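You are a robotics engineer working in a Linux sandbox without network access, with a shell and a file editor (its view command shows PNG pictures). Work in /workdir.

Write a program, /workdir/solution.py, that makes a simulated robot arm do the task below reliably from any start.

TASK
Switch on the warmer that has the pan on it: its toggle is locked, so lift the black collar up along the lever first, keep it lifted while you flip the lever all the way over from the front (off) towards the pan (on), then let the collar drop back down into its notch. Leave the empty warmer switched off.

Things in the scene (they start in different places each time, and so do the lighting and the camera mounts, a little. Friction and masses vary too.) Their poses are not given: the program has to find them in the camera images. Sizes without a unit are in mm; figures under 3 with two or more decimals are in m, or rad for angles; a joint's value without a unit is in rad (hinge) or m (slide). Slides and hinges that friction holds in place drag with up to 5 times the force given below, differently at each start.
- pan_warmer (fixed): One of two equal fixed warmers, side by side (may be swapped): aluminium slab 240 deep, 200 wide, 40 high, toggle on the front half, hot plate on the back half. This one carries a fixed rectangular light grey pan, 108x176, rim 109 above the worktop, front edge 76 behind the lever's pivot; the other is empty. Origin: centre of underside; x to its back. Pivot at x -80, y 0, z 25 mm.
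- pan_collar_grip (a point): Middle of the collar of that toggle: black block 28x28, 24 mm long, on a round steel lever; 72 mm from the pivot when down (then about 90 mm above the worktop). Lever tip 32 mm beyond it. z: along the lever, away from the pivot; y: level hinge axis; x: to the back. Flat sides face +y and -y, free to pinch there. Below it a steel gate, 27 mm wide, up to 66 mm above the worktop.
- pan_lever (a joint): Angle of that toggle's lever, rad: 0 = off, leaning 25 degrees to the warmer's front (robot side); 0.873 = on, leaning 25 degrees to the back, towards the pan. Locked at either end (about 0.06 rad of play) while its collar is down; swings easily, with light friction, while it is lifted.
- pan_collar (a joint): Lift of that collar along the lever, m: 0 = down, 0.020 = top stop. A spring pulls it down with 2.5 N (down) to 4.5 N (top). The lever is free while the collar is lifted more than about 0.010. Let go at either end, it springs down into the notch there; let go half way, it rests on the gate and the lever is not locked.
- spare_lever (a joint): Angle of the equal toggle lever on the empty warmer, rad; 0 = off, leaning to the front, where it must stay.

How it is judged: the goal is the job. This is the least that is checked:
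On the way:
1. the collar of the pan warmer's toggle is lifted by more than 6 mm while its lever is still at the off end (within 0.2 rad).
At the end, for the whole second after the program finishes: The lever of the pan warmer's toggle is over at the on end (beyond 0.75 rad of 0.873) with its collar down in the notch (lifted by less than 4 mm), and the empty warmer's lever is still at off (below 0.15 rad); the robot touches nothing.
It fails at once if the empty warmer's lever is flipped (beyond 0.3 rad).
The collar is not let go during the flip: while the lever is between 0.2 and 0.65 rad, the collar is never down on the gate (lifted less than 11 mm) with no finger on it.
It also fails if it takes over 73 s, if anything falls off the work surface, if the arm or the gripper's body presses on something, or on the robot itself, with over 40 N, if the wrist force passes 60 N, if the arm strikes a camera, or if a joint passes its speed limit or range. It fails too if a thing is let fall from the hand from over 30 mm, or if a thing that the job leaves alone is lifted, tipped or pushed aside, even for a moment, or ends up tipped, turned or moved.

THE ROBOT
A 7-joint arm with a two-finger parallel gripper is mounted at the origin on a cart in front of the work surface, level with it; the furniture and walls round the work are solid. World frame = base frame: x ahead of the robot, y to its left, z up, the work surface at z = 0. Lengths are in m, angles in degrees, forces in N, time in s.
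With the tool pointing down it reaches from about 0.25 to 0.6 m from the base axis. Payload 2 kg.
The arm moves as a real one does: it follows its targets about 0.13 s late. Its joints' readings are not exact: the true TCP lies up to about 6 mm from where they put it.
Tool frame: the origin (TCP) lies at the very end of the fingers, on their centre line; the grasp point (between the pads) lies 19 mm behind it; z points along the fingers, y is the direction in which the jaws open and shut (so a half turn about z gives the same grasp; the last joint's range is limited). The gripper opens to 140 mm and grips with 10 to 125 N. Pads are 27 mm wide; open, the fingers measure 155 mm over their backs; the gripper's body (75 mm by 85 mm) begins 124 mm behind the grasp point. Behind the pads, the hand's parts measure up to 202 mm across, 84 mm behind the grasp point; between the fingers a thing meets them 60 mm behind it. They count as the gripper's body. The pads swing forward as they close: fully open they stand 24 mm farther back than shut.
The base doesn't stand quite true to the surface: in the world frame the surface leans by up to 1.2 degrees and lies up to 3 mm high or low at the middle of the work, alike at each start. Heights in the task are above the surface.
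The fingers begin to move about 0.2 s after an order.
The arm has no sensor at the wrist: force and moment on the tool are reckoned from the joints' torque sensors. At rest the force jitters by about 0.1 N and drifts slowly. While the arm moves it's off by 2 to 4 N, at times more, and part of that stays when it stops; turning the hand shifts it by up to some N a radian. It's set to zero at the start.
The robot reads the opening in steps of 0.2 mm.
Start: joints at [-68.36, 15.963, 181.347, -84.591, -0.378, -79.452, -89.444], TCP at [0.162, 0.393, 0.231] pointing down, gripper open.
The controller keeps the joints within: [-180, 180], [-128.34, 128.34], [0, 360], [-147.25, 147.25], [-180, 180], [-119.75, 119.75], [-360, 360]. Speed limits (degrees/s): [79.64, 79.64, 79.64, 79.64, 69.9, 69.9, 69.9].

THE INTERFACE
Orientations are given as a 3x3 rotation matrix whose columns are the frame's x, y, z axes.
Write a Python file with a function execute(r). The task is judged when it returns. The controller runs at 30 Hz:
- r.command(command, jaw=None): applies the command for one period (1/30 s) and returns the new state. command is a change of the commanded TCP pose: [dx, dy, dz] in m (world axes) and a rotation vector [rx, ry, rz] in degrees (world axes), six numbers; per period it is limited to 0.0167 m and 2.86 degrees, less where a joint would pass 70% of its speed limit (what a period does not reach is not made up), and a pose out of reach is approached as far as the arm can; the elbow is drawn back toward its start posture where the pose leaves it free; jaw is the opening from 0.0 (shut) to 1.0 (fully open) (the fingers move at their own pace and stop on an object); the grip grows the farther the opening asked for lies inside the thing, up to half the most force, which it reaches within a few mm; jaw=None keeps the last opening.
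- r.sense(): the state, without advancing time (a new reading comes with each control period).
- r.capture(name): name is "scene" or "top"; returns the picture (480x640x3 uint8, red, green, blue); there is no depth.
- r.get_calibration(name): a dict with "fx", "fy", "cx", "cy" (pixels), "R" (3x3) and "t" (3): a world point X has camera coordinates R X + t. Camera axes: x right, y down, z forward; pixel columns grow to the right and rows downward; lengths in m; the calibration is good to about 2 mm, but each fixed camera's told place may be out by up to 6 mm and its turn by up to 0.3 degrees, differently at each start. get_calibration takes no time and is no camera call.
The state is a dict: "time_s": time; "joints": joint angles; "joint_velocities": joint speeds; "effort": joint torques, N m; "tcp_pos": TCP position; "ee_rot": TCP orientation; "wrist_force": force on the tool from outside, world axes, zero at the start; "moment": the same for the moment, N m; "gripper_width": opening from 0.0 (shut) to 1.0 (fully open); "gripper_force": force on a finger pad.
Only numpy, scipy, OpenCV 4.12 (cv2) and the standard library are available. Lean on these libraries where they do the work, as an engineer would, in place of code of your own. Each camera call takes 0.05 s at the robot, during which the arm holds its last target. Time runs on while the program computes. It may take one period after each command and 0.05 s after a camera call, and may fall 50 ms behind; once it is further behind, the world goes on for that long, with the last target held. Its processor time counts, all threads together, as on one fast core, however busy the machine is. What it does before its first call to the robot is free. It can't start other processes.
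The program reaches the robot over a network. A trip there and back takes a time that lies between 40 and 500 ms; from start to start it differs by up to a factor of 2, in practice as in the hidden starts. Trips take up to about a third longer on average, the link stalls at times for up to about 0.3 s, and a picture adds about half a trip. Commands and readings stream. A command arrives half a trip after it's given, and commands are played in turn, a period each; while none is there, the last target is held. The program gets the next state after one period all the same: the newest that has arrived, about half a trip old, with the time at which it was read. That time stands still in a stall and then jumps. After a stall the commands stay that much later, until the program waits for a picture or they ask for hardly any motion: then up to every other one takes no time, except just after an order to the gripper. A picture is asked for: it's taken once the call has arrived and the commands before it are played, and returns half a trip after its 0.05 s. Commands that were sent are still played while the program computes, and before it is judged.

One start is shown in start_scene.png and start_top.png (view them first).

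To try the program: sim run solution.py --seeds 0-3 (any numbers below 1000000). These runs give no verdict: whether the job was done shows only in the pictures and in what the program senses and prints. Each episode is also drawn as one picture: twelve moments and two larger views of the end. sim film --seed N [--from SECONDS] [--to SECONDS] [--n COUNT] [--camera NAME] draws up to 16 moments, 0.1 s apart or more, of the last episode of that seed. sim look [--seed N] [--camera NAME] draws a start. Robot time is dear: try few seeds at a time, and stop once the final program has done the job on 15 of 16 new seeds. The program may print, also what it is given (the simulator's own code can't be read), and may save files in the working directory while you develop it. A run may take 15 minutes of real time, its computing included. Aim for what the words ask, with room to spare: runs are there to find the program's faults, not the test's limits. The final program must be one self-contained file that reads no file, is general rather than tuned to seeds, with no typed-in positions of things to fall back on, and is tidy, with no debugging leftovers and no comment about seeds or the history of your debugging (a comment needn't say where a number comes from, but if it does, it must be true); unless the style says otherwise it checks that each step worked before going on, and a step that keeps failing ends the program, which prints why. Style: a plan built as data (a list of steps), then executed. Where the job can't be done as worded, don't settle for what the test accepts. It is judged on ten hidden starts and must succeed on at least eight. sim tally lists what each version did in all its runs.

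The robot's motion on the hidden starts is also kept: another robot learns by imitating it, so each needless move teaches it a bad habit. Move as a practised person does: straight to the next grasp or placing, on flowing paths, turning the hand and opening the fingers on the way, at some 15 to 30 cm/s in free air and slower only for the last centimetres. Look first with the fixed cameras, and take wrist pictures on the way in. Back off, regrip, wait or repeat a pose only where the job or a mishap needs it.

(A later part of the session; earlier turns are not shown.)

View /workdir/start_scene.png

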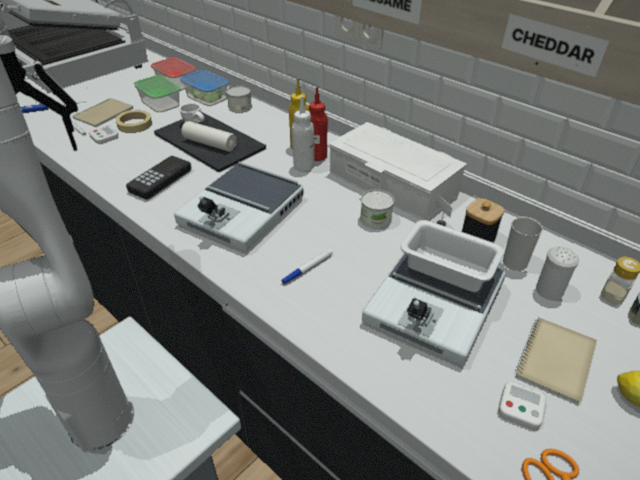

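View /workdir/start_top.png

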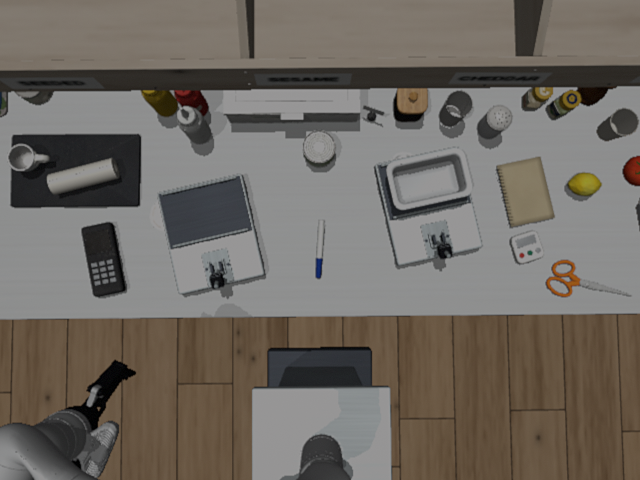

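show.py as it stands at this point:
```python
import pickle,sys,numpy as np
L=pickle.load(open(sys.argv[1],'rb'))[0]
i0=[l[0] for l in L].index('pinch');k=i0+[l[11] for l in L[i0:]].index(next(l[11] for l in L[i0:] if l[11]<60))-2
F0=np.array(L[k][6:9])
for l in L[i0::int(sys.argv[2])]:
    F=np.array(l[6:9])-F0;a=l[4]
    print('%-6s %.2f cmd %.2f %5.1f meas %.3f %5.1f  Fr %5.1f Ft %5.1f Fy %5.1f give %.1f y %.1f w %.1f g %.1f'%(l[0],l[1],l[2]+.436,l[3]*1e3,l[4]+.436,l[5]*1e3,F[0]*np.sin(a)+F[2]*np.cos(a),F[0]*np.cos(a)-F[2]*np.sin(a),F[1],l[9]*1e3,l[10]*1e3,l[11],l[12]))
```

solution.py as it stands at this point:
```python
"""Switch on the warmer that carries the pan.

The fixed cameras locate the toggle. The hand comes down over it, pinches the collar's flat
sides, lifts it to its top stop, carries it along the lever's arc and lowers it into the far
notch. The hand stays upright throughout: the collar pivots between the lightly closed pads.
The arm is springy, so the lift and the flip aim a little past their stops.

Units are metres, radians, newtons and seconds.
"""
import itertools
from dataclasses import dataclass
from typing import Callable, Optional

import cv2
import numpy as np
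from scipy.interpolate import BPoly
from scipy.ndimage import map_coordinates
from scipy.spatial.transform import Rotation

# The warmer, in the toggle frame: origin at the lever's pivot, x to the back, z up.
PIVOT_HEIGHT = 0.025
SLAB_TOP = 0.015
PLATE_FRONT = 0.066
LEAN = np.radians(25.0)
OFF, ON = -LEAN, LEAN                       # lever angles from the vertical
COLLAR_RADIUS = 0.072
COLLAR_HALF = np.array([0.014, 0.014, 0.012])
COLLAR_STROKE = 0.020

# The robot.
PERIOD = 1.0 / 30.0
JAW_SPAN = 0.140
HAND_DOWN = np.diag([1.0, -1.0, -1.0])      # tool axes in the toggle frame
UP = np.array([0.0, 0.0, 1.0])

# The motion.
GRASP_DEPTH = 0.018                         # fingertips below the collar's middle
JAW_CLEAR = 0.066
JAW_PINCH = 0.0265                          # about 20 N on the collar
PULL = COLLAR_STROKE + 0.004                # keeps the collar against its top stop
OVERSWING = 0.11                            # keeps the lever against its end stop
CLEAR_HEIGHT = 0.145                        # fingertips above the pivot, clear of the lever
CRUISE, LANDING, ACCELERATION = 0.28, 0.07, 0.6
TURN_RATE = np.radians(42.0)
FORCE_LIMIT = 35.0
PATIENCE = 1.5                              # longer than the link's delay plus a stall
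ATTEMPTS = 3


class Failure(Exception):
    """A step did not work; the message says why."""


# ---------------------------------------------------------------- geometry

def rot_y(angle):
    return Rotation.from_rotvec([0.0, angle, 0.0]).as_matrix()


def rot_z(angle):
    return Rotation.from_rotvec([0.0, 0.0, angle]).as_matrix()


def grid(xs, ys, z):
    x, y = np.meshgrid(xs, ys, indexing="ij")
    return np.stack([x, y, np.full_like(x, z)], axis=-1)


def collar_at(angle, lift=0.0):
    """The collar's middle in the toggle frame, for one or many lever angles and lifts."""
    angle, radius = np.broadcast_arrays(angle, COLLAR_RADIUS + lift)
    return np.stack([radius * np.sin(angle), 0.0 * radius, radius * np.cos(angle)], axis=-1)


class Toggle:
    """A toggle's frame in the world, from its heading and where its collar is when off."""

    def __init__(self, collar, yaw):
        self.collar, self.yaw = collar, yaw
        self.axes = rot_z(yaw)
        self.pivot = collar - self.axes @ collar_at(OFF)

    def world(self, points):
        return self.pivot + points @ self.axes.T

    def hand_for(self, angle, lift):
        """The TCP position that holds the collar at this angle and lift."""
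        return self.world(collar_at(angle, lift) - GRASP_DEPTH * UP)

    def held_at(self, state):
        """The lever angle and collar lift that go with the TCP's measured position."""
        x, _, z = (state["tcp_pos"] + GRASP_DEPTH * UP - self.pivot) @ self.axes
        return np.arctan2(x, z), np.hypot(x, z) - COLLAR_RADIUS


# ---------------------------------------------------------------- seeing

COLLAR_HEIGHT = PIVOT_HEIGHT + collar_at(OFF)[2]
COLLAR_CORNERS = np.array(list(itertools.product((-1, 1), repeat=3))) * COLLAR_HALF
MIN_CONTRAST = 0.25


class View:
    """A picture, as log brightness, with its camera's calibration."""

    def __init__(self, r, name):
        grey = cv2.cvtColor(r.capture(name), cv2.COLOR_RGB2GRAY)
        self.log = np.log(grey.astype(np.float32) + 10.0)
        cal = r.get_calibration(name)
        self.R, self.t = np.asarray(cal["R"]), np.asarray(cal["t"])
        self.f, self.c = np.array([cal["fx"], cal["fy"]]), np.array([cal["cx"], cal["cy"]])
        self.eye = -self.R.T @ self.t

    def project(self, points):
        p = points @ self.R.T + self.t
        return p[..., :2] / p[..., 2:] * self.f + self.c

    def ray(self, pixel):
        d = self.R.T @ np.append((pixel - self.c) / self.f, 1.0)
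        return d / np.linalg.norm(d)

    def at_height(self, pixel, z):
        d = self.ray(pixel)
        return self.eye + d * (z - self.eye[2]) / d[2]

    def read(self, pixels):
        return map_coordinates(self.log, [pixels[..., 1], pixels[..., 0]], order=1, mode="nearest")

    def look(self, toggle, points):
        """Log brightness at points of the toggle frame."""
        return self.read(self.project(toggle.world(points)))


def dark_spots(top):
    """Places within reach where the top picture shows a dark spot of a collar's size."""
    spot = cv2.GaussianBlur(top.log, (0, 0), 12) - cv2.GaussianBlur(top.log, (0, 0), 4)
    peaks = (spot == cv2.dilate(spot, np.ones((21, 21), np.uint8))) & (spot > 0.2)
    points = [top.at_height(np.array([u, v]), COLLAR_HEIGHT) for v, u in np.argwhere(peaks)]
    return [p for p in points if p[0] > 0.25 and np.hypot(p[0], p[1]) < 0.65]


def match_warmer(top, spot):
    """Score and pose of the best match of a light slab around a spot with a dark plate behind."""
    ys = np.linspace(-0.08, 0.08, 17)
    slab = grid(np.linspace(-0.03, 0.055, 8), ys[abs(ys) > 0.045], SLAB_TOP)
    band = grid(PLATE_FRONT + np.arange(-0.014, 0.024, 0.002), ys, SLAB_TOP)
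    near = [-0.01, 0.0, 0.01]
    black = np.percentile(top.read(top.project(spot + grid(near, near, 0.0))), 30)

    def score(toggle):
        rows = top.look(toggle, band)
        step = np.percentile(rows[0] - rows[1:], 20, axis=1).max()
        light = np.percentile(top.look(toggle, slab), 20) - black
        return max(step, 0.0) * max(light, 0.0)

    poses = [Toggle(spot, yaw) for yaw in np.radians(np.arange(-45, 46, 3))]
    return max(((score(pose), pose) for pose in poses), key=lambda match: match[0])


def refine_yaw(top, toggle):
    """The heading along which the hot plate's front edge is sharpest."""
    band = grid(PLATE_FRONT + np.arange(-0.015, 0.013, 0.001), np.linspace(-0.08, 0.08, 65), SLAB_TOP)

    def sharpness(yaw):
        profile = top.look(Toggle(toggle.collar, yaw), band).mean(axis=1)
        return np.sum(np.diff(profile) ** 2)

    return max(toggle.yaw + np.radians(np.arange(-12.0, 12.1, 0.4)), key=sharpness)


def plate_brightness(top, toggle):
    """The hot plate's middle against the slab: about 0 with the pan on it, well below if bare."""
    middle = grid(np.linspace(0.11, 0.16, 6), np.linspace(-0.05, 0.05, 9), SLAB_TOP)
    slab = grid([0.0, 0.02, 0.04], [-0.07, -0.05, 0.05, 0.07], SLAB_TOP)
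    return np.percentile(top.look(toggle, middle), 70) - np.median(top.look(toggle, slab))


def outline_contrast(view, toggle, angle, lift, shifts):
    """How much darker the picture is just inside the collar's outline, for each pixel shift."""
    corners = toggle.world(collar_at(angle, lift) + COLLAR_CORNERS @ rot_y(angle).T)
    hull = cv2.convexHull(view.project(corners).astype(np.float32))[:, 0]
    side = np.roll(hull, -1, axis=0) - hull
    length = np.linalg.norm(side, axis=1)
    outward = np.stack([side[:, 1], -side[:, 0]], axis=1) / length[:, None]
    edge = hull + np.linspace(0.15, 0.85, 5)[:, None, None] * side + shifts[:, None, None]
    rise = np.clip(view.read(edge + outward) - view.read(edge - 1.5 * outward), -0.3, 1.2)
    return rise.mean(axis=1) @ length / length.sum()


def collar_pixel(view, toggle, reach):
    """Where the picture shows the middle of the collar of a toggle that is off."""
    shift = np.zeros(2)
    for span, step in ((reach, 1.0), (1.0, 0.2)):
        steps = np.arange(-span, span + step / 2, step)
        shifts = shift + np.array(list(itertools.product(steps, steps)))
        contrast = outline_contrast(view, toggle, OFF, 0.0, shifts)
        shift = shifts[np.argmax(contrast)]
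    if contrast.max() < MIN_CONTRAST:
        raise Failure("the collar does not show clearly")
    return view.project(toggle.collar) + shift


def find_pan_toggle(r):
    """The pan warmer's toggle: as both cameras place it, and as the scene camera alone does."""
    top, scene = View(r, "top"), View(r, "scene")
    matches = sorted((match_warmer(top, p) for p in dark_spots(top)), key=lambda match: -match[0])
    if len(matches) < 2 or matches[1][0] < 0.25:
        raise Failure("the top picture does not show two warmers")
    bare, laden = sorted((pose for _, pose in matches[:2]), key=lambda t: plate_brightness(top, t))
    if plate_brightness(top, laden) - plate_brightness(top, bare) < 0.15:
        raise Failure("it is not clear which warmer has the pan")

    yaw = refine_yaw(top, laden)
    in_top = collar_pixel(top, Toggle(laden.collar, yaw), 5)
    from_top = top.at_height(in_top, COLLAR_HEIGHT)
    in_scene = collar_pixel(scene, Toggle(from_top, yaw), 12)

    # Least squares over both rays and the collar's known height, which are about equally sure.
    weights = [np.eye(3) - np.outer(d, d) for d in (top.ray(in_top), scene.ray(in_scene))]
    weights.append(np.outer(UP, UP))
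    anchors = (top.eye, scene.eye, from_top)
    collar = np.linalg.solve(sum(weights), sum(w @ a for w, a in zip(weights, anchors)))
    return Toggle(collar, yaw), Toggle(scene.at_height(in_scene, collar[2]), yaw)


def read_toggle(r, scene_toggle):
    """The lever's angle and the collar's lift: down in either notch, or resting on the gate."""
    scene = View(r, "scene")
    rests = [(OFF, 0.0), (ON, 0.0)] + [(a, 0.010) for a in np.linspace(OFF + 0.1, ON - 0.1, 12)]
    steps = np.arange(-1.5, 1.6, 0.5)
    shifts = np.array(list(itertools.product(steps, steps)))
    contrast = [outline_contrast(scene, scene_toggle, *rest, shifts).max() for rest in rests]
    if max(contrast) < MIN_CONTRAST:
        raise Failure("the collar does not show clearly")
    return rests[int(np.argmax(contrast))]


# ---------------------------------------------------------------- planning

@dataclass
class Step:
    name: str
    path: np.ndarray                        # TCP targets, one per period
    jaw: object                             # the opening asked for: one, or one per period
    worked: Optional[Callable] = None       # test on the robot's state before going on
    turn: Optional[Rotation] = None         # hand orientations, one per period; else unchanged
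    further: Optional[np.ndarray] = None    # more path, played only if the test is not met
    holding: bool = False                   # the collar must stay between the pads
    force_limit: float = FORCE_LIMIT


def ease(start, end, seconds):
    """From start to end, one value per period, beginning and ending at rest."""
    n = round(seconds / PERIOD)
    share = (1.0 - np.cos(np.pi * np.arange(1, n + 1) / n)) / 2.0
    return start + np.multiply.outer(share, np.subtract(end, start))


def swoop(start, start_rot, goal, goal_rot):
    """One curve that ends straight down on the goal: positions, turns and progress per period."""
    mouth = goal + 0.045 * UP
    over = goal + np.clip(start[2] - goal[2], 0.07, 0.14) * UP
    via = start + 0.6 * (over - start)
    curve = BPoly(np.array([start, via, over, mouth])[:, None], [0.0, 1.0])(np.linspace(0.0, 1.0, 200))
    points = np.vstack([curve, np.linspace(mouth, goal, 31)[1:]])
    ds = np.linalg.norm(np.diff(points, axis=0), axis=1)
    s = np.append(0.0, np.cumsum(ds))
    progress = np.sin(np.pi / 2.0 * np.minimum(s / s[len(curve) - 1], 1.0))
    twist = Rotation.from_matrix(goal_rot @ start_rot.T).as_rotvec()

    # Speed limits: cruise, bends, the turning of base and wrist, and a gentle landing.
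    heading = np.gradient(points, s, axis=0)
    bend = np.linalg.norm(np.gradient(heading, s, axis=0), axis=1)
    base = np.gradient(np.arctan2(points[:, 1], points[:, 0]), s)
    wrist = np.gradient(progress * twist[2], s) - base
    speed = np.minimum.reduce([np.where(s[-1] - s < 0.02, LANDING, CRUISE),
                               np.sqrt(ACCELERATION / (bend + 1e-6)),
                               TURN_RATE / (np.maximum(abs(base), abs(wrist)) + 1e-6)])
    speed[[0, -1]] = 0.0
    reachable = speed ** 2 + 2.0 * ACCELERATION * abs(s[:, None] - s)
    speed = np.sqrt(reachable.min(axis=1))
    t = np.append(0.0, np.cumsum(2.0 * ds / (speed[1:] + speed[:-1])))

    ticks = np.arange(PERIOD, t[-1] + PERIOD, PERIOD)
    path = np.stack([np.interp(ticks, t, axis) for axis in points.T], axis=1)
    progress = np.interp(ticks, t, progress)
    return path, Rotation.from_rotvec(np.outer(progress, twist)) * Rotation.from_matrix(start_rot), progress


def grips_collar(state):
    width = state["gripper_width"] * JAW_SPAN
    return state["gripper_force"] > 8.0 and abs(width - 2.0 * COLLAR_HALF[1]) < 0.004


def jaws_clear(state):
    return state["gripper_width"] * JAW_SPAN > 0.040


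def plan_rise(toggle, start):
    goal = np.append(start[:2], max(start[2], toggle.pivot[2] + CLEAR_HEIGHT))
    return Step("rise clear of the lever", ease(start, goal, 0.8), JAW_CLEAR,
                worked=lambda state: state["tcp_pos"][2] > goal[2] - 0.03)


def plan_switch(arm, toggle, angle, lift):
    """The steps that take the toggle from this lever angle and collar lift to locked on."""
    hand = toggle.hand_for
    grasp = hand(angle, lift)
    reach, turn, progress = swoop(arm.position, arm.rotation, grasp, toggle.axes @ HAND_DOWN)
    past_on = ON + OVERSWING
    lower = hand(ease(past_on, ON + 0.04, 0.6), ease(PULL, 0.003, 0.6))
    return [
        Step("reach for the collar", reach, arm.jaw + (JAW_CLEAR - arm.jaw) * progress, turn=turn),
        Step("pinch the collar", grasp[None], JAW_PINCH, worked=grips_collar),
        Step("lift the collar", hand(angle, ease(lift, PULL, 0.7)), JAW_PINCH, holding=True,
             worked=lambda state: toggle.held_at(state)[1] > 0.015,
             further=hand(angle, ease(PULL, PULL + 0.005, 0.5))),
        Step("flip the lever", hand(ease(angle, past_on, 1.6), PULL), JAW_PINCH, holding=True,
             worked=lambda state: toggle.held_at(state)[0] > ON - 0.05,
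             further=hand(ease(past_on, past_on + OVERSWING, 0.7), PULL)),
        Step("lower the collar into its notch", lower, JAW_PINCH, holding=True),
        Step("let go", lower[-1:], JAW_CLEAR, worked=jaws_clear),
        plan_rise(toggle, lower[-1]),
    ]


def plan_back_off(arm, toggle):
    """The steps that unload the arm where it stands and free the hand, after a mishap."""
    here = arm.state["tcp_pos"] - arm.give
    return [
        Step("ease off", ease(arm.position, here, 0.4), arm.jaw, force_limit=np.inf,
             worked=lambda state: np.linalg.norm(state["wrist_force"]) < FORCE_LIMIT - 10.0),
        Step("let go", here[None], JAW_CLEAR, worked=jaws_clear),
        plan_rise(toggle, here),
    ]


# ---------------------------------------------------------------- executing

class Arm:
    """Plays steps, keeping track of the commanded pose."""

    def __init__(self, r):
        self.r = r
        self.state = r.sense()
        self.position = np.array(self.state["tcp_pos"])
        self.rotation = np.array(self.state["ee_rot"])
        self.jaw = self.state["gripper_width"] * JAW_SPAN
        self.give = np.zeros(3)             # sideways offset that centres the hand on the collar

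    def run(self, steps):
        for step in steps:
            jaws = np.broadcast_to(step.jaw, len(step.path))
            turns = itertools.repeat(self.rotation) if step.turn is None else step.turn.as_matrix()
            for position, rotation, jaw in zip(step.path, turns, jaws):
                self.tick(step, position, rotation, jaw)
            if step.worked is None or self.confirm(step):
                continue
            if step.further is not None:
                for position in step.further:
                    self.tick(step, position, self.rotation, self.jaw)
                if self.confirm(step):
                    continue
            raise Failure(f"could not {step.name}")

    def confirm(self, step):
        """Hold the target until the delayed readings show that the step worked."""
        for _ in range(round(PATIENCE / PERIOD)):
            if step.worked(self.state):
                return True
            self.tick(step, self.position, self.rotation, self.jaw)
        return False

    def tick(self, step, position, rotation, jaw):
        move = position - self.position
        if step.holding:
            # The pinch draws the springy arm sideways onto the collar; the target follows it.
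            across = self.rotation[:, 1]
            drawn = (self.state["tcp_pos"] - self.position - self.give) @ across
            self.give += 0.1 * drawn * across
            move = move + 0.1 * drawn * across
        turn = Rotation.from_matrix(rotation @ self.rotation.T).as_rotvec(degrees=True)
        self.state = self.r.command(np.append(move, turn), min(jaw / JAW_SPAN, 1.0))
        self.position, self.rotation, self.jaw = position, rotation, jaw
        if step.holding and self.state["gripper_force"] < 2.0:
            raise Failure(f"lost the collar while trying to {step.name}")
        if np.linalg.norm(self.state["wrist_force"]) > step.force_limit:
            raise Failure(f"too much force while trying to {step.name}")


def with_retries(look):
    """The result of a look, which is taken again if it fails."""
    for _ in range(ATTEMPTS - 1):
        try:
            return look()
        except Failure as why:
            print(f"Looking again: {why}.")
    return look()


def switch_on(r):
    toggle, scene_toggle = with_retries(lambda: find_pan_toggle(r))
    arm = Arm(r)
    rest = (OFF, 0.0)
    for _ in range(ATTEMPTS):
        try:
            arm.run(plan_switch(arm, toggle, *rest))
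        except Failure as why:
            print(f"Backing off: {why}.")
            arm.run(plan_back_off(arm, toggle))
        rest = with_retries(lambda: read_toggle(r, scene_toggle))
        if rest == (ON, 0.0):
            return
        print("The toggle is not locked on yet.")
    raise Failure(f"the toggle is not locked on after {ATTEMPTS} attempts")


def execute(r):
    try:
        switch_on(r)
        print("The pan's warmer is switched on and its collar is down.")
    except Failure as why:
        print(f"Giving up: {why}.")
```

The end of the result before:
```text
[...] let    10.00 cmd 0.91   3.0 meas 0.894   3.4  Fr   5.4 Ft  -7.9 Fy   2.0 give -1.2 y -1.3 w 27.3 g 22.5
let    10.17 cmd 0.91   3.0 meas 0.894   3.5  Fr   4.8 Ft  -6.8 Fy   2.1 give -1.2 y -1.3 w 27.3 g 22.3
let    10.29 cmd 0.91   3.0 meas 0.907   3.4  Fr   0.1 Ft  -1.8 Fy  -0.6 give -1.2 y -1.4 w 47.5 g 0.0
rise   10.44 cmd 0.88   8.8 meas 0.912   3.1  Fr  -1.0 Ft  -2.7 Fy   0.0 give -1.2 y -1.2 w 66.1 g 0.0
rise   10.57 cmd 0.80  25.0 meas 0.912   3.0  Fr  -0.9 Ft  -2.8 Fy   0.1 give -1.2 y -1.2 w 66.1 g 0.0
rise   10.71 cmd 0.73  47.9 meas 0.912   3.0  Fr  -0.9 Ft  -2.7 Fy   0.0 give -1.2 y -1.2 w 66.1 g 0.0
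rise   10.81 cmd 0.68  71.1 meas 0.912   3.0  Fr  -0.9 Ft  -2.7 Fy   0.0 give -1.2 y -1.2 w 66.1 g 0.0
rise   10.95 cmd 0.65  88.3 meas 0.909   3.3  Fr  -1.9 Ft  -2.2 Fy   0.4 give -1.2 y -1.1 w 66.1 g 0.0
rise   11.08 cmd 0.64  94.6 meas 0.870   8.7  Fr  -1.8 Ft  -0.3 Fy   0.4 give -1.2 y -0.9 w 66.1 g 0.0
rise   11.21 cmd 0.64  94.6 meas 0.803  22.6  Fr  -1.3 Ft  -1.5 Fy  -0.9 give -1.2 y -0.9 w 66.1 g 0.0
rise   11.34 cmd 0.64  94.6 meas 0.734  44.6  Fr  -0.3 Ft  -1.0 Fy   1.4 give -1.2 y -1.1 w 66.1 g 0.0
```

```bash
cd /workdir; python3 - <<'E'
s=open('solution.py').read()
def rep(a,b):
    global s
    assert s.count(a)==1,a
    s=s.replace(a,b)
rep('''PULL = COLLAR_STROKE + 0.004                # keeps the collar against its top stop
''','''PULL_OFF = COLLAR_STROKE + 0.0025           # brings the collar up against its top stop
PULL_ON = COLLAR_STROKE + 0.009             # also makes up for sag and for creep in the pads
SEATED = 0.006                              # the spring does the last of the way down
JAW_LEAD = 4                                # periods by which the slow fingers get their orders early
''')
rep('''    lower = hand(ease(past_on, ON + 0.04, 0.6), ease(PULL, 0.003, 0.6))
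''','''    flip = hand(ease(angle, past_on, 1.6), ease(PULL_OFF, PULL_ON, 1.6))
    lower = hand(ease(past_on, ON + 0.04, 0.6), ease(PULL_ON, SEATED, 0.6))
    early, late = slice(None, -JAW_LEAD), slice(-JAW_LEAD, None)
    narrowing = arm.jaw + (JAW_CLEAR - arm.jaw) * progress
''')
rep('''reach, arm.jaw + (JAW_CLEAR - arm.jaw) * progress, turn=turn),''','''reach[early], narrowing[early], turn=turn[early]),''')
rep('grasp[None]','reach[late]')
rep('''    grasp = hand(angle, lift)
''','')
rep('arm.rotation, grasp, toggle','arm.rotation, hand(angle, lift), toggle')
rep('ease(lift, PULL, 0.7)','ease(lift, PULL_OFF, 0.6)')
rep('ease(PULL, PULL + 0.005, 0.5)','ease(PULL_OFF, PULL_OFF + 0.004, 0.5)')
rep('[1] > 0.015','[1] > 0.014')
rep('hand(ease(angle, past_on, 1.6), PULL), JAW','flip, JAW')
rep('0.7), PULL))','0.7), PULL_ON))')
rep('notch", lower,','notch", lower[early],')
rep('lower[-1:]','lower[late]')
open('solution.py','w').write(s)
E
cat > summ.py <<'E'
import pickle,sys,re,numpy as np,cv2,itertools,solution as S
T=[]
for f in re.findall(r'/workdir/data/r_\S+pkl',open('out.txt').read()):
    L,ims,ts=pickle.load(open(f,'rb'));n=[l[0] for l in L];A=np.array([l[1:] for l in L])
    i0=n.index('pinch');k=i0+np.argmax(A[i0:,10]<60)-2;F=A[:,5:8]-A[k,5:8];a=A[:,3]
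    Fr=F[:,0]*np.sin(a)+F[:,2]*np.cos(a);Ft=F[:,0]*np.cos(a)-F[:,2]*np.sin(a);h=A[:,11]>8
    mid=h&(a>-.236)&(a<.36);on=h&(a>.4);last=np.where(h)[0][-1]
    class R:
        capture=lambda s,n:ims[-1][1]
        get_calibration=lambda s,n:ims[-1][2]
    v=S.View(R(),'scene');t=S.Toggle(*ts);st=np.arange(-1.5,1.6,.5);sh=np.array(list(itertools.product(st,st)))
    c=[S.outline_contrast(v,t,*x,sh).max() for x in [(S.ON,0.),(S.OFF,0.)]+[(x,.01) for x in np.linspace(S.OFF+.1,S.ON-.1,12)]]
    print(f[14:],'midlift %.1f..%.1f Fr %.1f..%.1f | amax %.3f Ft %.1f | rel lift %.1f Fr %.1f | give %.1f | on %.2f other %.2f'%(A[mid,4].min()*1e3,A[mid,4].max()*1e3,Fr[mid].min(),Fr[mid].max(),a[h].max()+.436,Ft[on].min(),A[last-1,4]*1e3,Fr[last-1],A[-1,8]*1e3,c[0],max(c[1:])))
    u=v.project(t.world(S.collar_at(S.ON)));k=4;w=cv2.warpAffine(ims[-1][1],np.array([[k,0,150-k*u[0]],[0,k,120-k*u[1]]]),(300,280),flags=cv2.INTER_CUBIC)
    hull=cv2.convexHull(((v.project(t.world(S.collar_at(S.ON)+S.COLLAR_CORNERS@S.rot_y(S.ON).T))-u)*k+[150,120]).astype('i4'));cv2.polylines(w,[hull],True,(255,0,0));T.append(w)
T+=[T[0]*0]*(-len(T)%4)
cv2.imwrite('z.png',np.vstack([np.hstack(T[i:i+4]) for i in range(0,len(T),4)])[...,::-1])
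E
cat solution.py tail.py > dev.py; sim run dev.py --seeds 4-7 | tee out.txt; python3 summ.py; python3 show.py $(grep -o '/workdir/data/r_.*pkl' out.txt | head -1) 3
```

View /workdir/z.png

```text
seed 4: ran (10.82 s, 0.1 s of it while the program computed)
  peaks (forces smoothed over 0.04 s; joint_speed as a share of its limit): {'wrist_N': 16.26, 'joint_speed': 0.52}
  printed:
    The pan's warmer is switched on and its collar is down.
    /workdir/data/r_4545_2374.pkl -12.4
seed 5: ran (11.29 s, 0.1 s of it while the program computed)
  peaks (forces smoothed over 0.04 s; joint_speed as a share of its limit): {'wrist_N': 18.83, 'joint_speed': 0.52}
  printed:
    The pan's warmer is switched on and its collar is down.
    /workdir/data/r_3968_-2096.pkl -6.4
seed 6: ran (10.84 s, 0.07 s of it while the program computed)
  peaks (forces smoothed over 0.04 s; joint_speed as a share of its limit): {'wrist_N': 13.39, 'joint_speed': 0.48}
  printed:
    The pan's warmer is switched on and its collar is down.
    /workdir/data/r_4280_2036.pkl -3.4
seed 7: ran (11.7 s, 0.12 s of it while the program computed)
  peaks (forces smoothed over 0.04 s; joint_speed as a share of its limit): {'wrist_N': 16.7, 'joint_speed': 0.5}
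  printed:
    The pan's warmer is switched on and its collar is down.
    /workdir/data/r_4138_-1608.pkl -7.8
seed 4 drawn, picture: /workdir/pics/film_20_4.png
seed 5 drawn, picture: /workdir/pics/film_20_5.png
seed 6 drawn, picture: /workdir/pics/film_20_6.png
seed 7 drawn, picture: /workdir/pics/film_20_7.png
4 run
r_4545_2374.pkl midlift 21.6..23.3 Fr -6.8..-3.4 | amax 0.896 Ft -17.1 | rel lift 5.9 Fr 0.4 | give 2.4 | on 0.53 other 0.34
r_3968_-2096.pkl midlift 21.3..22.8 Fr -7.0..-5.0 | amax 0.889 Ft -20.1 | rel lift 3.7 Fr -2.5 | give -3.9 | on 0.46 other 0.38
r_4280_2036.pkl midlift 21.4..23.0 Fr -7.9..-4.1 | amax 0.915 Ft -12.0 | rel lift 4.9 Fr 2.0 | give 2.1 | on 0.54 other 0.48
r_4138_-1608.pkl midlift 21.3..22.4 Fr -6.3..-3.8 | amax 0.901 Ft -16.0 | rel lift 4.3 Fr -2.5 | give -2.6 | on 0.32 other 0.24
pinch  3.01 cmd 0.01   2.2 meas 0.161  39.5  Fr   0.9 Ft  -3.7 Fy  -1.8 give 0.0 y -0.3 w 66.1 g 0.0
pinch  3.10 cmd -0.00   0.0 meas 0.121  26.5  Fr   1.4 Ft  -4.2 Fy  -0.2 give 0.0 y -0.5 w 66.1 g 0.0
pinch  3.22 cmd -0.00   0.0 meas 0.080  16.0  Fr   1.3 Ft  -1.8 Fy   0.8 give 0.0 y -0.4 w 66.1 g 0.0
pinch  3.31 cmd -0.00   0.0 meas 0.053   9.8  Fr   2.7 Ft  -1.4 Fy   1.2 give 0.0 y -0.2 w 66.1 g 0.0
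pinch  3.41 cmd -0.00   0.0 meas 0.022   3.9  Fr   0.7 Ft  -0.5 Fy   0.4 give 0.0 y -0.2 w 66.1 g 0.0
pinch  3.52 cmd -0.00   0.0 meas -0.000   0.6  Fr   0.4 Ft  -1.3 Fy   1.1 give 0.0 y -0.2 w 58.1 g 0.0
pinch  3.62 cmd -0.00   0.0 meas -0.004  -0.0  Fr   0.7 Ft  -1.0 Fy   0.9 give 0.0 y -0.2 w 33.3 g 0.1
lift   3.71 cmd -0.00   0.7 meas -0.002   0.4  Fr   0.4 Ft  -2.7 Fy   4.8 give 0.4 y 1.9 w 27.3 g 20.1
lift   3.82 cmd -0.00   4.0 meas -0.003   0.4  Fr   0.4 Ft  -2.6 Fy   4.6 give 0.8 y 2.0 w 27.3 g 20.2
lift   3.91 cmd -0.00   9.3 meas -0.003   0.4  Fr   0.2 Ft  -2.6 Fy   4.6 give 1.1 y 2.0 w 27.3 g 20.2
lift   3.97 cmd -0.00  15.1 meas -0.003   0.4  Fr   0.3 Ft  -2.6 Fy   4.6 give 1.3 y 2.0 w 27.3 g 20.2
lift   3.97 cmd -0.00  19.9 meas -0.003   0.4  Fr   0.3 Ft  -2.6 Fy   4.6 give 1.5 y 2.0 w 27.3 g 20.2
lift   4.22 cmd -0.00  22.3 meas -0.003   3.2  Fr  -2.1 Ft  -1.6 Fy   3.1 give 1.7 y 2.1 w 27.3 g 20.1
lift   4.31 cmd -0.00  22.5 meas -0.002   4.7  Fr  -2.3 Ft  -2.1 Fy   1.5 give 1.8 y 2.1 w 27.3 g 20.1
lift   4.38 cmd -0.00  22.5 meas -0.002   5.3  Fr  -3.4 Ft  -2.2 Fy   2.0 give 1.9 y 2.1 w 27.3 g 20.1
lift   4.52 cmd -0.00  22.5 meas -0.002   9.9  Fr  -3.6 Ft  -3.0 Fy   2.2 give 1.9 y 2.2 w 27.3 g 20.1
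lift   4.62 cmd -0.00  22.5 meas -0.001  15.0  Fr  -2.9 Ft  -2.9 Fy   2.9 give 2.0 y 2.3 w 27.3 g 20.0
flip   4.71 cmd 0.01  22.6 meas -0.000  18.8  Fr  -3.8 Ft  -3.2 Fy   2.9 give 2.1 y 2.3 w 27.3 g 20.0
flip   4.82 cmd 0.04  22.7 meas 0.001  20.7  Fr  -8.1 Ft  -2.5 Fy   2.8 give 2.1 y 2.3 w 27.3 g 20.0
flip   4.92 cmd 0.08  23.0 meas 0.000  20.7  Fr  -6.8 Ft  -2.0 Fy   2.8 give 2.2 y 2.3 w 27.3 g 20.1
flip   5.01 cmd 0.14  23.5 meas -0.000  20.7  Fr  -6.4 Ft  -2.2 Fy   2.8 give 2.2 y 2.3 w 27.3 g 20.1
flip   5.10 cmd 0.22  23.9 meas 0.000  20.7  Fr  -6.3 Ft  -2.2 Fy   2.8 give 2.2 y 2.3 w 27.3 g 20.1
flip   5.22 cmd 0.30  24.5 meas 0.001  20.7  Fr  -6.6 Ft  -2.7 Fy   2.7 give 2.3 y 2.3 w 27.3 g 20.1
flip   5.32 cmd 0.40  25.1 meas 0.007  20.7  Fr  -6.8 Ft  -3.8 Fy   2.4 give 2.3 y 2.3 w 27.3 g 20.0
flip   5.42 cmd 0.49  25.8 meas 0.021  20.8  Fr  -6.7 Ft  -6.4 Fy   3.7 give 2.3 y 2.2 w 27.3 g 19.9
flip   5.52 cmd 0.59  26.4 meas 0.056  21.0  Fr  -5.7 Ft  -6.1 Fy   2.5 give 2.3 y 2.3 w 27.3 g 19.9
flip   5.61 cmd 0.68  27.0 meas 0.110  21.1  Fr  -6.1 Ft  -8.1 Fy   2.7 give 2.3 y 2.3 w 27.3 g 19.8
flip   5.71 cmd 0.76  27.6 meas 0.184  21.5  Fr  -4.2 Ft  -6.4 Fy   2.3 give 2.3 y 2.3 w 27.3 g 19.7
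flip   5.78 cmd 0.84  28.0 meas 0.247  21.8  Fr  -5.7 Ft  -7.8 Fy   2.4 give 2.3 y 2.3 w 27.3 g 19.7
flip   5.92 cmd 0.90  28.5 meas 0.370  22.2  Fr  -4.2 Ft  -7.9 Fy   1.4 give 2.3 y 2.4 w 27.3 g 19.5
flip   6.02 cmd 0.94  28.8 meas 0.467  22.4  Fr  -6.0 Ft  -6.1 Fy   2.4 give 2.3 y 2.4 w 27.3 g 19.5
flip   6.10 cmd 0.97  28.9 meas 0.548  22.6  Fr  -6.2 Ft  -5.9 Fy   0.3 give 2.3 y 2.4 w 27.3 g 19.4
flip   6.18 cmd 0.98  29.0 meas 0.626  22.8  Fr  -5.5 Ft  -5.6 Fy  -0.2 give 2.4 y 2.4 w 27.3 g 19.4
flip   6.31 cmd 0.98  29.0 meas 0.735  23.1  Fr  -4.2 Ft  -6.9 Fy  -1.4 give 2.4 y 2.4 w 27.3 g 19.4
flip   6.42 cmd 0.98  29.0 meas 0.816  23.3  Fr  -4.8 Ft  -6.1 Fy  -1.2 give 2.4 y 2.3 w 27.3 g 19.4
lower  6.51 cmd 0.98  28.3 meas 0.872  23.5  Fr  -5.8 Ft  -5.7 Fy  -0.5 give 2.3 y 2.3 w 27.3 g 19.3
lower  6.61 cmd 0.97  24.9 meas 0.893  22.3  Fr  -5.0 Ft -15.2 Fy  -2.0 give 2.3 y 2.4 w 27.3 g 19.7
lower  6.72 cmd 0.95  19.5 meas 0.895  20.9  Fr  -5.2 Ft -16.5 Fy  -3.8 give 2.4 y 2.5 w 27.3 g 19.9
lower  6.82 cmd 0.94  13.6 meas 0.896  20.5  Fr  -4.5 Ft -17.0 Fy  -3.7 give 2.4 y 2.5 w 27.3 g 19.9
lower  6.91 cmd 0.92   8.7 meas 0.896  20.5  Fr  -4.4 Ft -16.8 Fy  -3.9 give 2.4 y 2.5 w 27.3 g 19.9
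let    7.00 cmd 0.91   6.2 meas 0.896  20.6  Fr  -4.3 Ft -16.6 Fy  -4.2 give 2.4 y 2.6 w 27.3 g 19.9
let    7.12 cmd 0.91   6.0 meas 0.894  19.5  Fr  -3.8 Ft -14.7 Fy  -3.5 give 2.4 y 2.6 w 27.3 g 19.8
let    7.21 cmd 0.91   6.0 meas 0.892  17.0  Fr  -3.8 Ft -11.8 Fy  -2.3 give 2.4 y 2.5 w 27.3 g 19.7
let    7.32 cmd 0.91   6.0 meas 0.889  12.6  Fr  -3.6 Ft  -7.8 Fy  -0.8 give 2.4 y 2.4 w 27.3 g 19.6
let    7.41 cmd 0.91   6.0 meas 0.888   8.6  Fr  -5.1 Ft  -6.3 Fy  -0.1 give 2.4 y 2.3 w 27.3 g 19.5
let    7.52 cmd 0.91   6.0 meas 0.889   5.9  Fr   0.4 Ft  -8.7 Fy  -1.4 give 2.4 y 2.3 w 27.3 g 20.2
let    7.60 cmd 0.91   6.0 meas 0.891   5.9  Fr  -3.4 Ft  -2.5 Fy   0.7 give 2.4 y 2.4 w 31.3 g 0.0
rise   7.71 cmd 0.90   7.4 meas 0.908   6.1  Fr  -3.4 Ft  -2.3 Fy  -0.1 give 2.4 y 2.6 w 57.9 g 0.0
rise   7.81 cmd 0.86  14.7 meas 0.911   6.0  Fr  -3.7 Ft  -1.6 Fy   0.3 give 2.4 y 2.5 w 66.1 g 0.0
rise   7.92 cmd 0.80  27.4 meas 0.912   6.0  Fr  -3.6 Ft  -1.5 Fy   0.6 give 2.4 y 2.4 w 66.1 g 0.0
rise   8.02 cmd 0.75  43.7 meas 0.912   6.0  Fr  -3.6 Ft  -1.5 Fy   0.8 give 2.4 y 2.4 w 66.1 g 0.0
rise   8.12 cmd 0.71  61.2 meas 0.912   6.0  Fr  -3.6 Ft  -1.4 Fy   0.8 give 2.4 y 2.4 w 66.1 g 0.0
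rise   8.21 cmd 0.68  77.0 meas 0.911   6.1  Fr  -3.8 Ft  -1.1 Fy   1.4 give 2.4 y 2.4 w 66.1 g 0.0
rise   8.30 cmd 0.66  88.8 meas 0.895   8.1  Fr  -3.3 Ft  -2.9 Fy   1.6 give 2.4 y 2.2 w 66.1 g 0.0
rise   8.40 cmd 0.65  94.5 meas 0.853  15.0  Fr  -2.7 Ft  -1.6 Fy   1.5 give 2.4 y 2.1 w 66.1 g 0.0
rise   8.52 cmd 0.65  94.9 meas 0.791  29.8  Fr  -2.3 Ft  -1.1 Fy   0.5 give 2.4 y 2.2 w 66.1 g 0.0
rise   8.62 cmd 0.65  94.9 meas 0.741  46.3  Fr  -0.8 Ft  -2.3 Fy  -0.7 give 2.4 y 2.3 w 66.1 g 0.0
rise   8.71 cmd 0.65  94.9 meas 0.706  62.1  Fr  -1.2 Ft  -3.7 Fy   0.4 give 2.4 y 2.5 w 66.1 g 0.0
```

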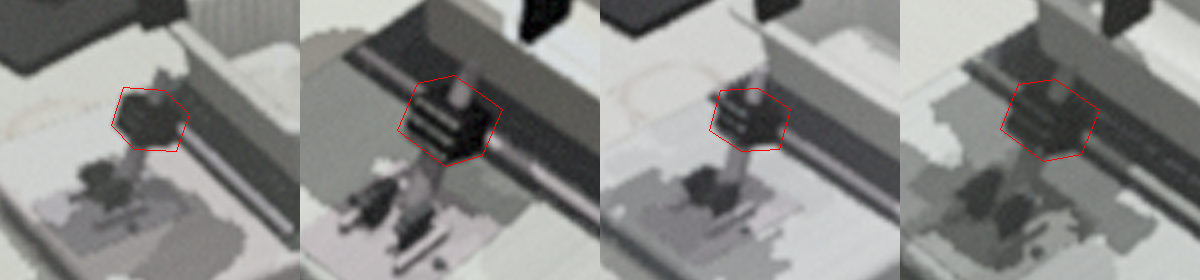

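```bash
cd /workdir; python3 - <<'E'
s=open('solution.py').read()
def rep(a,b):
    global s
    assert s.count(a)==1,a
    s=s.replace(a,b)
a=s.index('def read_toggle');b=s.index('# ---------------------------------------------------------------- planning')
s=s[:a]+'''def read_toggle(r, scene_toggle, felt):
    """The lever's angle and the collar's lift: down in either notch, or resting on the gate.

    At the on end the collar shows faintly against the hot plate, so the picture overrules what
    the hand felt (None if it is not known) only when another position fits clearly better.
    """
    scene = View(r, "scene")
    rests = [LOCKED_OFF, LOCKED_ON] + [(a, ON_GATE) for a in np.linspace(OFF + 0.1, ON - 0.1, 12)]
    steps = np.arange(-1.5, 1.6, 0.5)
    shifts = np.array(list(itertools.product(steps, steps)))
    fits = {rest: outline_contrast(scene, scene_toggle, *rest, shifts).max() + 0.15 * (rest == felt)
            for rest in rests}
    best = max(fits, key=fits.get)
    if fits[best] < MIN_CONTRAST:
        raise Failure("the collar does not show clearly")
    return best


'''+s[b:]
rep('''COLLAR_STROKE = 0.020
''','''COLLAR_STROKE = 0.020
ON_GATE = 0.010                             # the collar's lift when it rests between the notches
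LOCKED_OFF, LOCKED_ON = (OFF, 0.0), (ON, 0.0)   # lever angle and collar lift
''')
rep('''    rest = (OFF, 0.0)
''','''    rest = LOCKED_OFF
''')
rep('''            arm.run(plan_switch(arm, toggle, *rest))
''','''            arm.run(plan_switch(arm, toggle, *rest))
            felt = LOCKED_ON
''')
rep('''            arm.run(plan_back_off(arm, toggle))
''','''            arm.run(plan_back_off(arm, toggle))
            felt = None
''')
rep('read_toggle(r, scene_toggle))','read_toggle(r, scene_toggle, felt))')
rep('rest == (ON, 0.0)','rest == LOCKED_ON')
rep('OVERSWING = 0.11 ','OVERSWING = 0.10 ')
rep('ON - 0.05','ON - 0.025')
rep('past_on + OVERSWING, 0.7','past_on + 0.07, 0.5')
open('solution.py','w').write(s)
E
python3 - <<'E'
import sys;sys.path.insert(0,'/workdir')
import pickle,numpy as np,solution as S,itertools
class R:
    def __init__(s,d):s.d=d
    def capture(s,n):return s.d[n][0]
    def get_calibration(s,n):return s.d[n][1]
st=np.arange(-1.5,1.6,.5);sh=np.array(list(itertools.product(st,st)))
for i in range(12):
    r=R(pickle.load(open('/workdir/data/s%d.pkl'%i,'rb')));t,ts=S.find_pan_toggle(r);v=S.View(r,'scene')
    print(S.read_toggle(r,ts,S.LOCKED_ON)==S.LOCKED_OFF,[round(float(S.outline_contrast(v,ts,*x,sh).max()),2) for x in(S.LOCKED_OFF,S.LOCKED_ON)])
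E
# fault A: first attempt does not lift the collar (flip blocked by the lock)
cat solution.py tail.py > dev.py; cat >> dev.py <<'E'
_ps=plan_switch;N=[0]
def plan_switch(arm,t,a,l):
    P=_ps(arm,t,a,l);N[0]+=1
    if N[0]==1:
        del P[2];P[2].path=t.hand_for(ease(a,ON+.1,1.6),0.0)
    return P
E
sim run dev.py --seeds 8 | tee out.txt; python3 show.py $(grep -o '/workdir/data/r_.*pkl' out.txt | head -1) 4 | head -50
# fault B: position wrong by 8 mm along x, 5 mm low / high
cat solution.py tail.py > dev.py; cat >> dev.py <<'E'
def find_pan_toggle(r):
    t,s=_find(r);k=np.sign(t.collar[1]);G['t'],G['s']=Toggle(t.collar+[.008*k,.004,.005],t.yaw+.03),s;return G['t'],s
E
sim run dev.py --seeds 9-10 | tee out.txt; python3 summ.py
```

```text
True [0.62, 0.04]
True [0.81, 0.18]
True [0.88, 0.06]
True [0.75, 0.06]
True [0.64, 0.11]
True [0.81, 0.04]
True [0.77, 0.14]
True [0.64, 0.05]
True [0.61, 0.28]
True [0.82, 0.28]
True [0.52, 0.13]
True [0.87, 0.04]
seed 8: ran (15.92 s, 0.08 s of it while the program computed)
  peaks (forces smoothed over 0.04 s; joint_speed as a share of its limit): {'wrist_N': 41.55, 'joint_speed': 0.46}
  printed:
    Backing off: too much force while trying to flip the lever.
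    The toggle is not locked on yet.
    The pan's warmer is switched on and its collar is down.
    /workdir/data/r_4169_2401.pkl 8.2
seed 8 drawn, picture: /workdir/pics/film_21_8.png
1 run
pinch  2.84 cmd 0.02   2.6 meas 0.198  71.2  Fr   0.8 Ft   0.7 Fy  -1.2 give 0.0 y 3.7 w 67.5 g 0.0
pinch  2.97 cmd -0.00  -0.0 meas 0.174  45.7  Fr  -2.0 Ft   1.1 Fy  -0.5 give 0.0 y 0.3 w 66.2 g 0.0
pinch  3.11 cmd -0.00  -0.0 meas 0.113  24.8  Fr   0.3 Ft   0.9 Fy  -0.1 give 0.0 y -0.3 w 66.1 g 0.0
pinch  3.24 cmd -0.00  -0.0 meas 0.069  13.7  Fr  -0.1 Ft   2.0 Fy  -0.9 give 0.0 y -0.2 w 66.1 g 0.0
pinch  3.38 cmd -0.00  -0.0 meas 0.029   5.2  Fr   0.5 Ft  -0.7 Fy  -0.2 give 0.0 y -0.1 w 66.1 g 0.0
pinch  3.49 cmd -0.00  -0.0 meas 0.001   1.0  Fr   0.4 Ft   0.7 Fy  -0.4 give 0.0 y -0.1 w 60.1 g 0.0
pinch  3.64 cmd -0.00  -0.0 meas -0.000   0.7  Fr  -1.7 Ft   0.3 Fy   4.3 give 0.0 y 4.0 w 27.3 g 16.8
flip   3.77 cmd 0.02   0.0 meas -0.000   0.6  Fr  -0.3 Ft   1.3 Fy   5.8 give 1.3 y 3.6 w 27.3 g 20.7
flip   3.91 cmd 0.06   0.0 meas -0.000   0.6  Fr  -0.3 Ft   1.3 Fy   5.8 give 2.1 y 3.6 w 27.3 g 20.7
flip   4.03 cmd 0.14   0.0 meas -0.000   0.6  Fr  -0.4 Ft   1.3 Fy   5.8 give 2.6 y 3.6 w 27.3 g 20.7
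flip   4.17 cmd 0.24   0.0 meas -0.000   0.6  Fr  -0.3 Ft   1.1 Fy   5.5 give 3.0 y 3.7 w 27.3 g 20.7
flip   4.31 cmd 0.36   0.0 meas 0.001   0.6  Fr   0.4 Ft   0.5 Fy   4.3 give 3.2 y 3.8 w 27.3 g 20.7
flip   4.44 cmd 0.49   0.0 meas 0.012   0.6  Fr   1.7 Ft  -2.5 Fy   3.1 give 3.4 y 3.9 w 27.3 g 20.7
flip   4.58 cmd 0.61   0.0 meas 0.046   0.5  Fr   5.5 Ft  -5.3 Fy   2.2 give 3.6 y 4.0 w 27.3 g 20.9
flip   4.71 cmd 0.73   0.0 meas 0.061   0.4  Fr  12.1 Ft -15.6 Fy   1.2 give 3.8 y 4.1 w 27.3 g 21.3
flip   4.84 cmd 0.83   0.0 meas 0.069   0.2  Fr  23.2 Ft -25.4 Fy  -0.8 give 3.9 y 4.2 w 27.3 g 22.2
ease   4.96 cmd 0.65  -3.8 meas 0.088  -0.8  Fr  27.8 Ft -30.8 Fy  -0.9 give 3.9 y 4.2 w 27.3 g 22.7
ease   5.11 cmd 0.25  -3.7 meas 0.184  -4.7  Fr  21.5 Ft -34.3 Fy  -2.9 give 3.9 y 4.2 w 27.3 g 22.8
ease   5.23 cmd 0.07   0.2 meas 0.304  -8.3  Fr  17.0 Ft -34.1 Fy  -7.1 give 3.9 y 4.2 w 27.3 g 21.8
ease   5.37 cmd 0.07   0.2 meas 0.462 -11.1  Fr   4.1 Ft -27.7 Fy  -3.4 give 3.9 y 4.2 w 27.1 g 15.7
let    5.50 cmd 0.07   0.2 meas 0.654  -6.7  Fr   1.6 Ft   4.5 Fy   1.3 give 3.9 y 4.4 w 26.6 g 0.0
let    5.64 cmd 0.07   0.2 meas 0.412  -5.0  Fr   3.6 Ft  18.4 Fy  -0.4 give 3.9 y 4.0 w 26.6 g 10.3
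let    5.77 cmd 0.07   0.2 meas 0.359   1.9  Fr   4.0 Ft  22.5 Fy  -0.7 give 3.9 y 4.3 w 26.6 g 11.7
let    5.91 cmd 0.07   0.2 meas 0.348   4.5  Fr   3.8 Ft  22.9 Fy  -0.8 give 3.9 y 4.3 w 26.6 g 11.9
let    6.03 cmd 0.07   0.2 meas 0.349   4.8  Fr   4.1 Ft  22.9 Fy  -0.9 give 3.9 y 4.3 w 26.6 g 11.9
rise   6.17 cmd 0.07   0.5 meas 0.132   1.6  Fr  -0.8 Ft  -0.5 Fy   0.1 give 3.9 y 3.8 w 53.1 g 0.0
rise   6.31 cmd 0.11   9.5 meas 0.076   0.5  Fr  -0.1 Ft   1.1 Fy   0.4 give 3.9 y 4.0 w 66.1 g 0.0
rise   6.42 cmd 0.17  28.3 meas 0.071   0.3  Fr  -0.2 Ft   1.2 Fy   0.3 give 3.9 y 4.1 w 66.1 g 0.0
rise   6.57 cmd 0.23  52.2 meas 0.070   0.2  Fr  -0.3 Ft   1.4 Fy  -0.2 give 3.9 y 4.1 w 66.1 g 0.0
rise   6.68 cmd 0.26  74.6 meas 0.069   0.3  Fr  -0.7 Ft   1.0 Fy   0.0 give 3.9 y 4.1 w 66.1 g 0.0
rise   6.83 cmd 0.27  89.4 meas 0.090   5.8  Fr  -2.4 Ft   0.7 Fy  -0.1 give 3.9 y 4.0 w 66.1 g 0.0
rise   6.96 cmd 0.28  93.0 meas 0.144  19.6  Fr  -0.8 Ft   0.7 Fy   0.4 give 3.9 y 3.9 w 66.1 g 0.0
rise   7.10 cmd 0.28  93.0 meas 0.207  42.9  Fr   0.1 Ft   0.4 Fy   0.8 give 3.9 y 4.1 w 66.1 g 0.0
rise   7.23 cmd 0.28  93.0 meas 0.249  66.1  Fr  -0.7 Ft   0.6 Fy  -1.1 give 3.9 y 4.2 w 66.1 g 0.0
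reach  8.00 cmd 0.26  90.8 meas 0.279  93.1  Fr   2.1 Ft   1.2 Fy   0.4 give 3.9 y 4.1 w 66.1 g 0.0
reach  8.12 cmd 0.23  77.4 meas 0.279  93.0  Fr   2.2 Ft   1.1 Fy   0.3 give 3.9 y 4.1 w 66.1 g 0.0
reach  8.24 cmd 0.19  53.6 meas 0.276  93.0  Fr   1.7 Ft   1.9 Fy   0.6 give 3.9 y 4.1 w 66.1 g 0.0
reach  8.39 cmd 0.13  30.2 meas 0.258  88.4  Fr   1.3 Ft   1.6 Fy  -0.2 give 3.9 y 4.1 w 66.1 g 0.0
reach  8.53 cmd 0.09  17.2 meas 0.238  77.1  Fr   3.6 Ft  -0.4 Fy   0.1 give 3.9 y 4.1 w 66.1 g 0.0
reach  8.66 cmd 0.05   8.5 meas 0.201  55.1  Fr   0.7 Ft   1.1 Fy   0.5 give 3.9 y 4.2 w 66.1 g 0.0
pinch  8.78 cmd 0.01   1.1 meas 0.144  33.5  Fr   0.3 Ft   0.0 Fy   0.0 give 3.9 y 3.9 w 66.1 g 0.0
pinch  8.92 cmd -0.00  -0.0 meas 0.090  18.9  Fr  -0.6 Ft   0.8 Fy   1.6 give 3.9 y 3.7 w 66.1 g 0.0
pinch  9.05 cmd -0.00  -0.0 meas 0.051   9.4  Fr  -1.6 Ft   1.2 Fy  -1.2 give 3.9 y 3.8 w 66.1 g 0.0
pinch  9.20 cmd -0.00  -0.0 meas 0.008   1.8  Fr  -0.1 Ft   0.5 Fy  -1.1 give 3.9 y 3.8 w 66.1 g 0.0
pinch  9.32 cmd -0.00  -0.0 meas -0.003   0.1  Fr   0.0 Ft   0.3 Fy   0.2 give 3.9 y 3.8 w 41.5 g 0.0
lift   9.47 cmd -0.00   0.7 meas -0.003   0.1  Fr   0.9 Ft  -0.0 Fy   1.3 give 3.9 y 4.1 w 27.3 g 20.8
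lift   9.60 cmd -0.00   5.6 meas -0.003   0.1  Fr   0.6 Ft  -0.1 Fy   1.5 give 4.0 y 4.1 w 27.3 g 20.8
lift   9.73 cmd -0.00  13.2 meas -0.003   0.1  Fr   0.4 Ft  -0.1 Fy   1.5 give 4.0 y 4.1 w 27.3 g 20.8
lift   9.87 cmd -0.00  19.9 meas -0.003   0.8  Fr  -3.5 Ft  -0.3 Fy   2.4 give 4.1 y 4.2 w 27.3 g 20.6
lift   9.99 cmd -0.00  22.5 meas -0.003   4.9  Fr  -4.0 Ft  -0.3 Fy   1.5 give 4.1 y 4.2 w 27.3 g 20.6
seed 9: ran (12.98 s, 0.07 s of it while the program computed)
  peaks (forces smoothed over 0.04 s; joint_speed as a share of its limit): {'wrist_N': 17.16, 'joint_speed': 0.49}
  printed:
    The pan's warmer is switched on and its collar is down.
    /workdir/data/r_4375_-1788.pkl 9.5
seed 10: ran (10.57 s, 0.07 s of it while the program computed)
  peaks (forces smoothed over 0.04 s; joint_speed as a share of its limit): {'wrist_N': 17.43, 'joint_speed': 0.48}
  printed:
    The pan's warmer is switched on and its collar is down.
    /workdir/data/r_4704_2109.pkl -8.3
seed 9 drawn, picture: /workdir/pics/film_23_9.png
seed 10 drawn, picture: /workdir/pics/film_23_10.png
2 run
r_4375_-1788.pkl midlift 22.0..22.6 Fr -5.8..-3.2 | amax 0.890 Ft -15.5 | rel lift 5.7 Fr 4.6 | give -13.6 | on 0.52 other 0.45
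r_4704_2109.pkl midlift 20.4..20.7 Fr -7.8..-4.1 | amax 0.907 Ft -14.3 | rel lift 4.2 Fr -1.5 | give -8.7 | on 0.31 other 0.10
```

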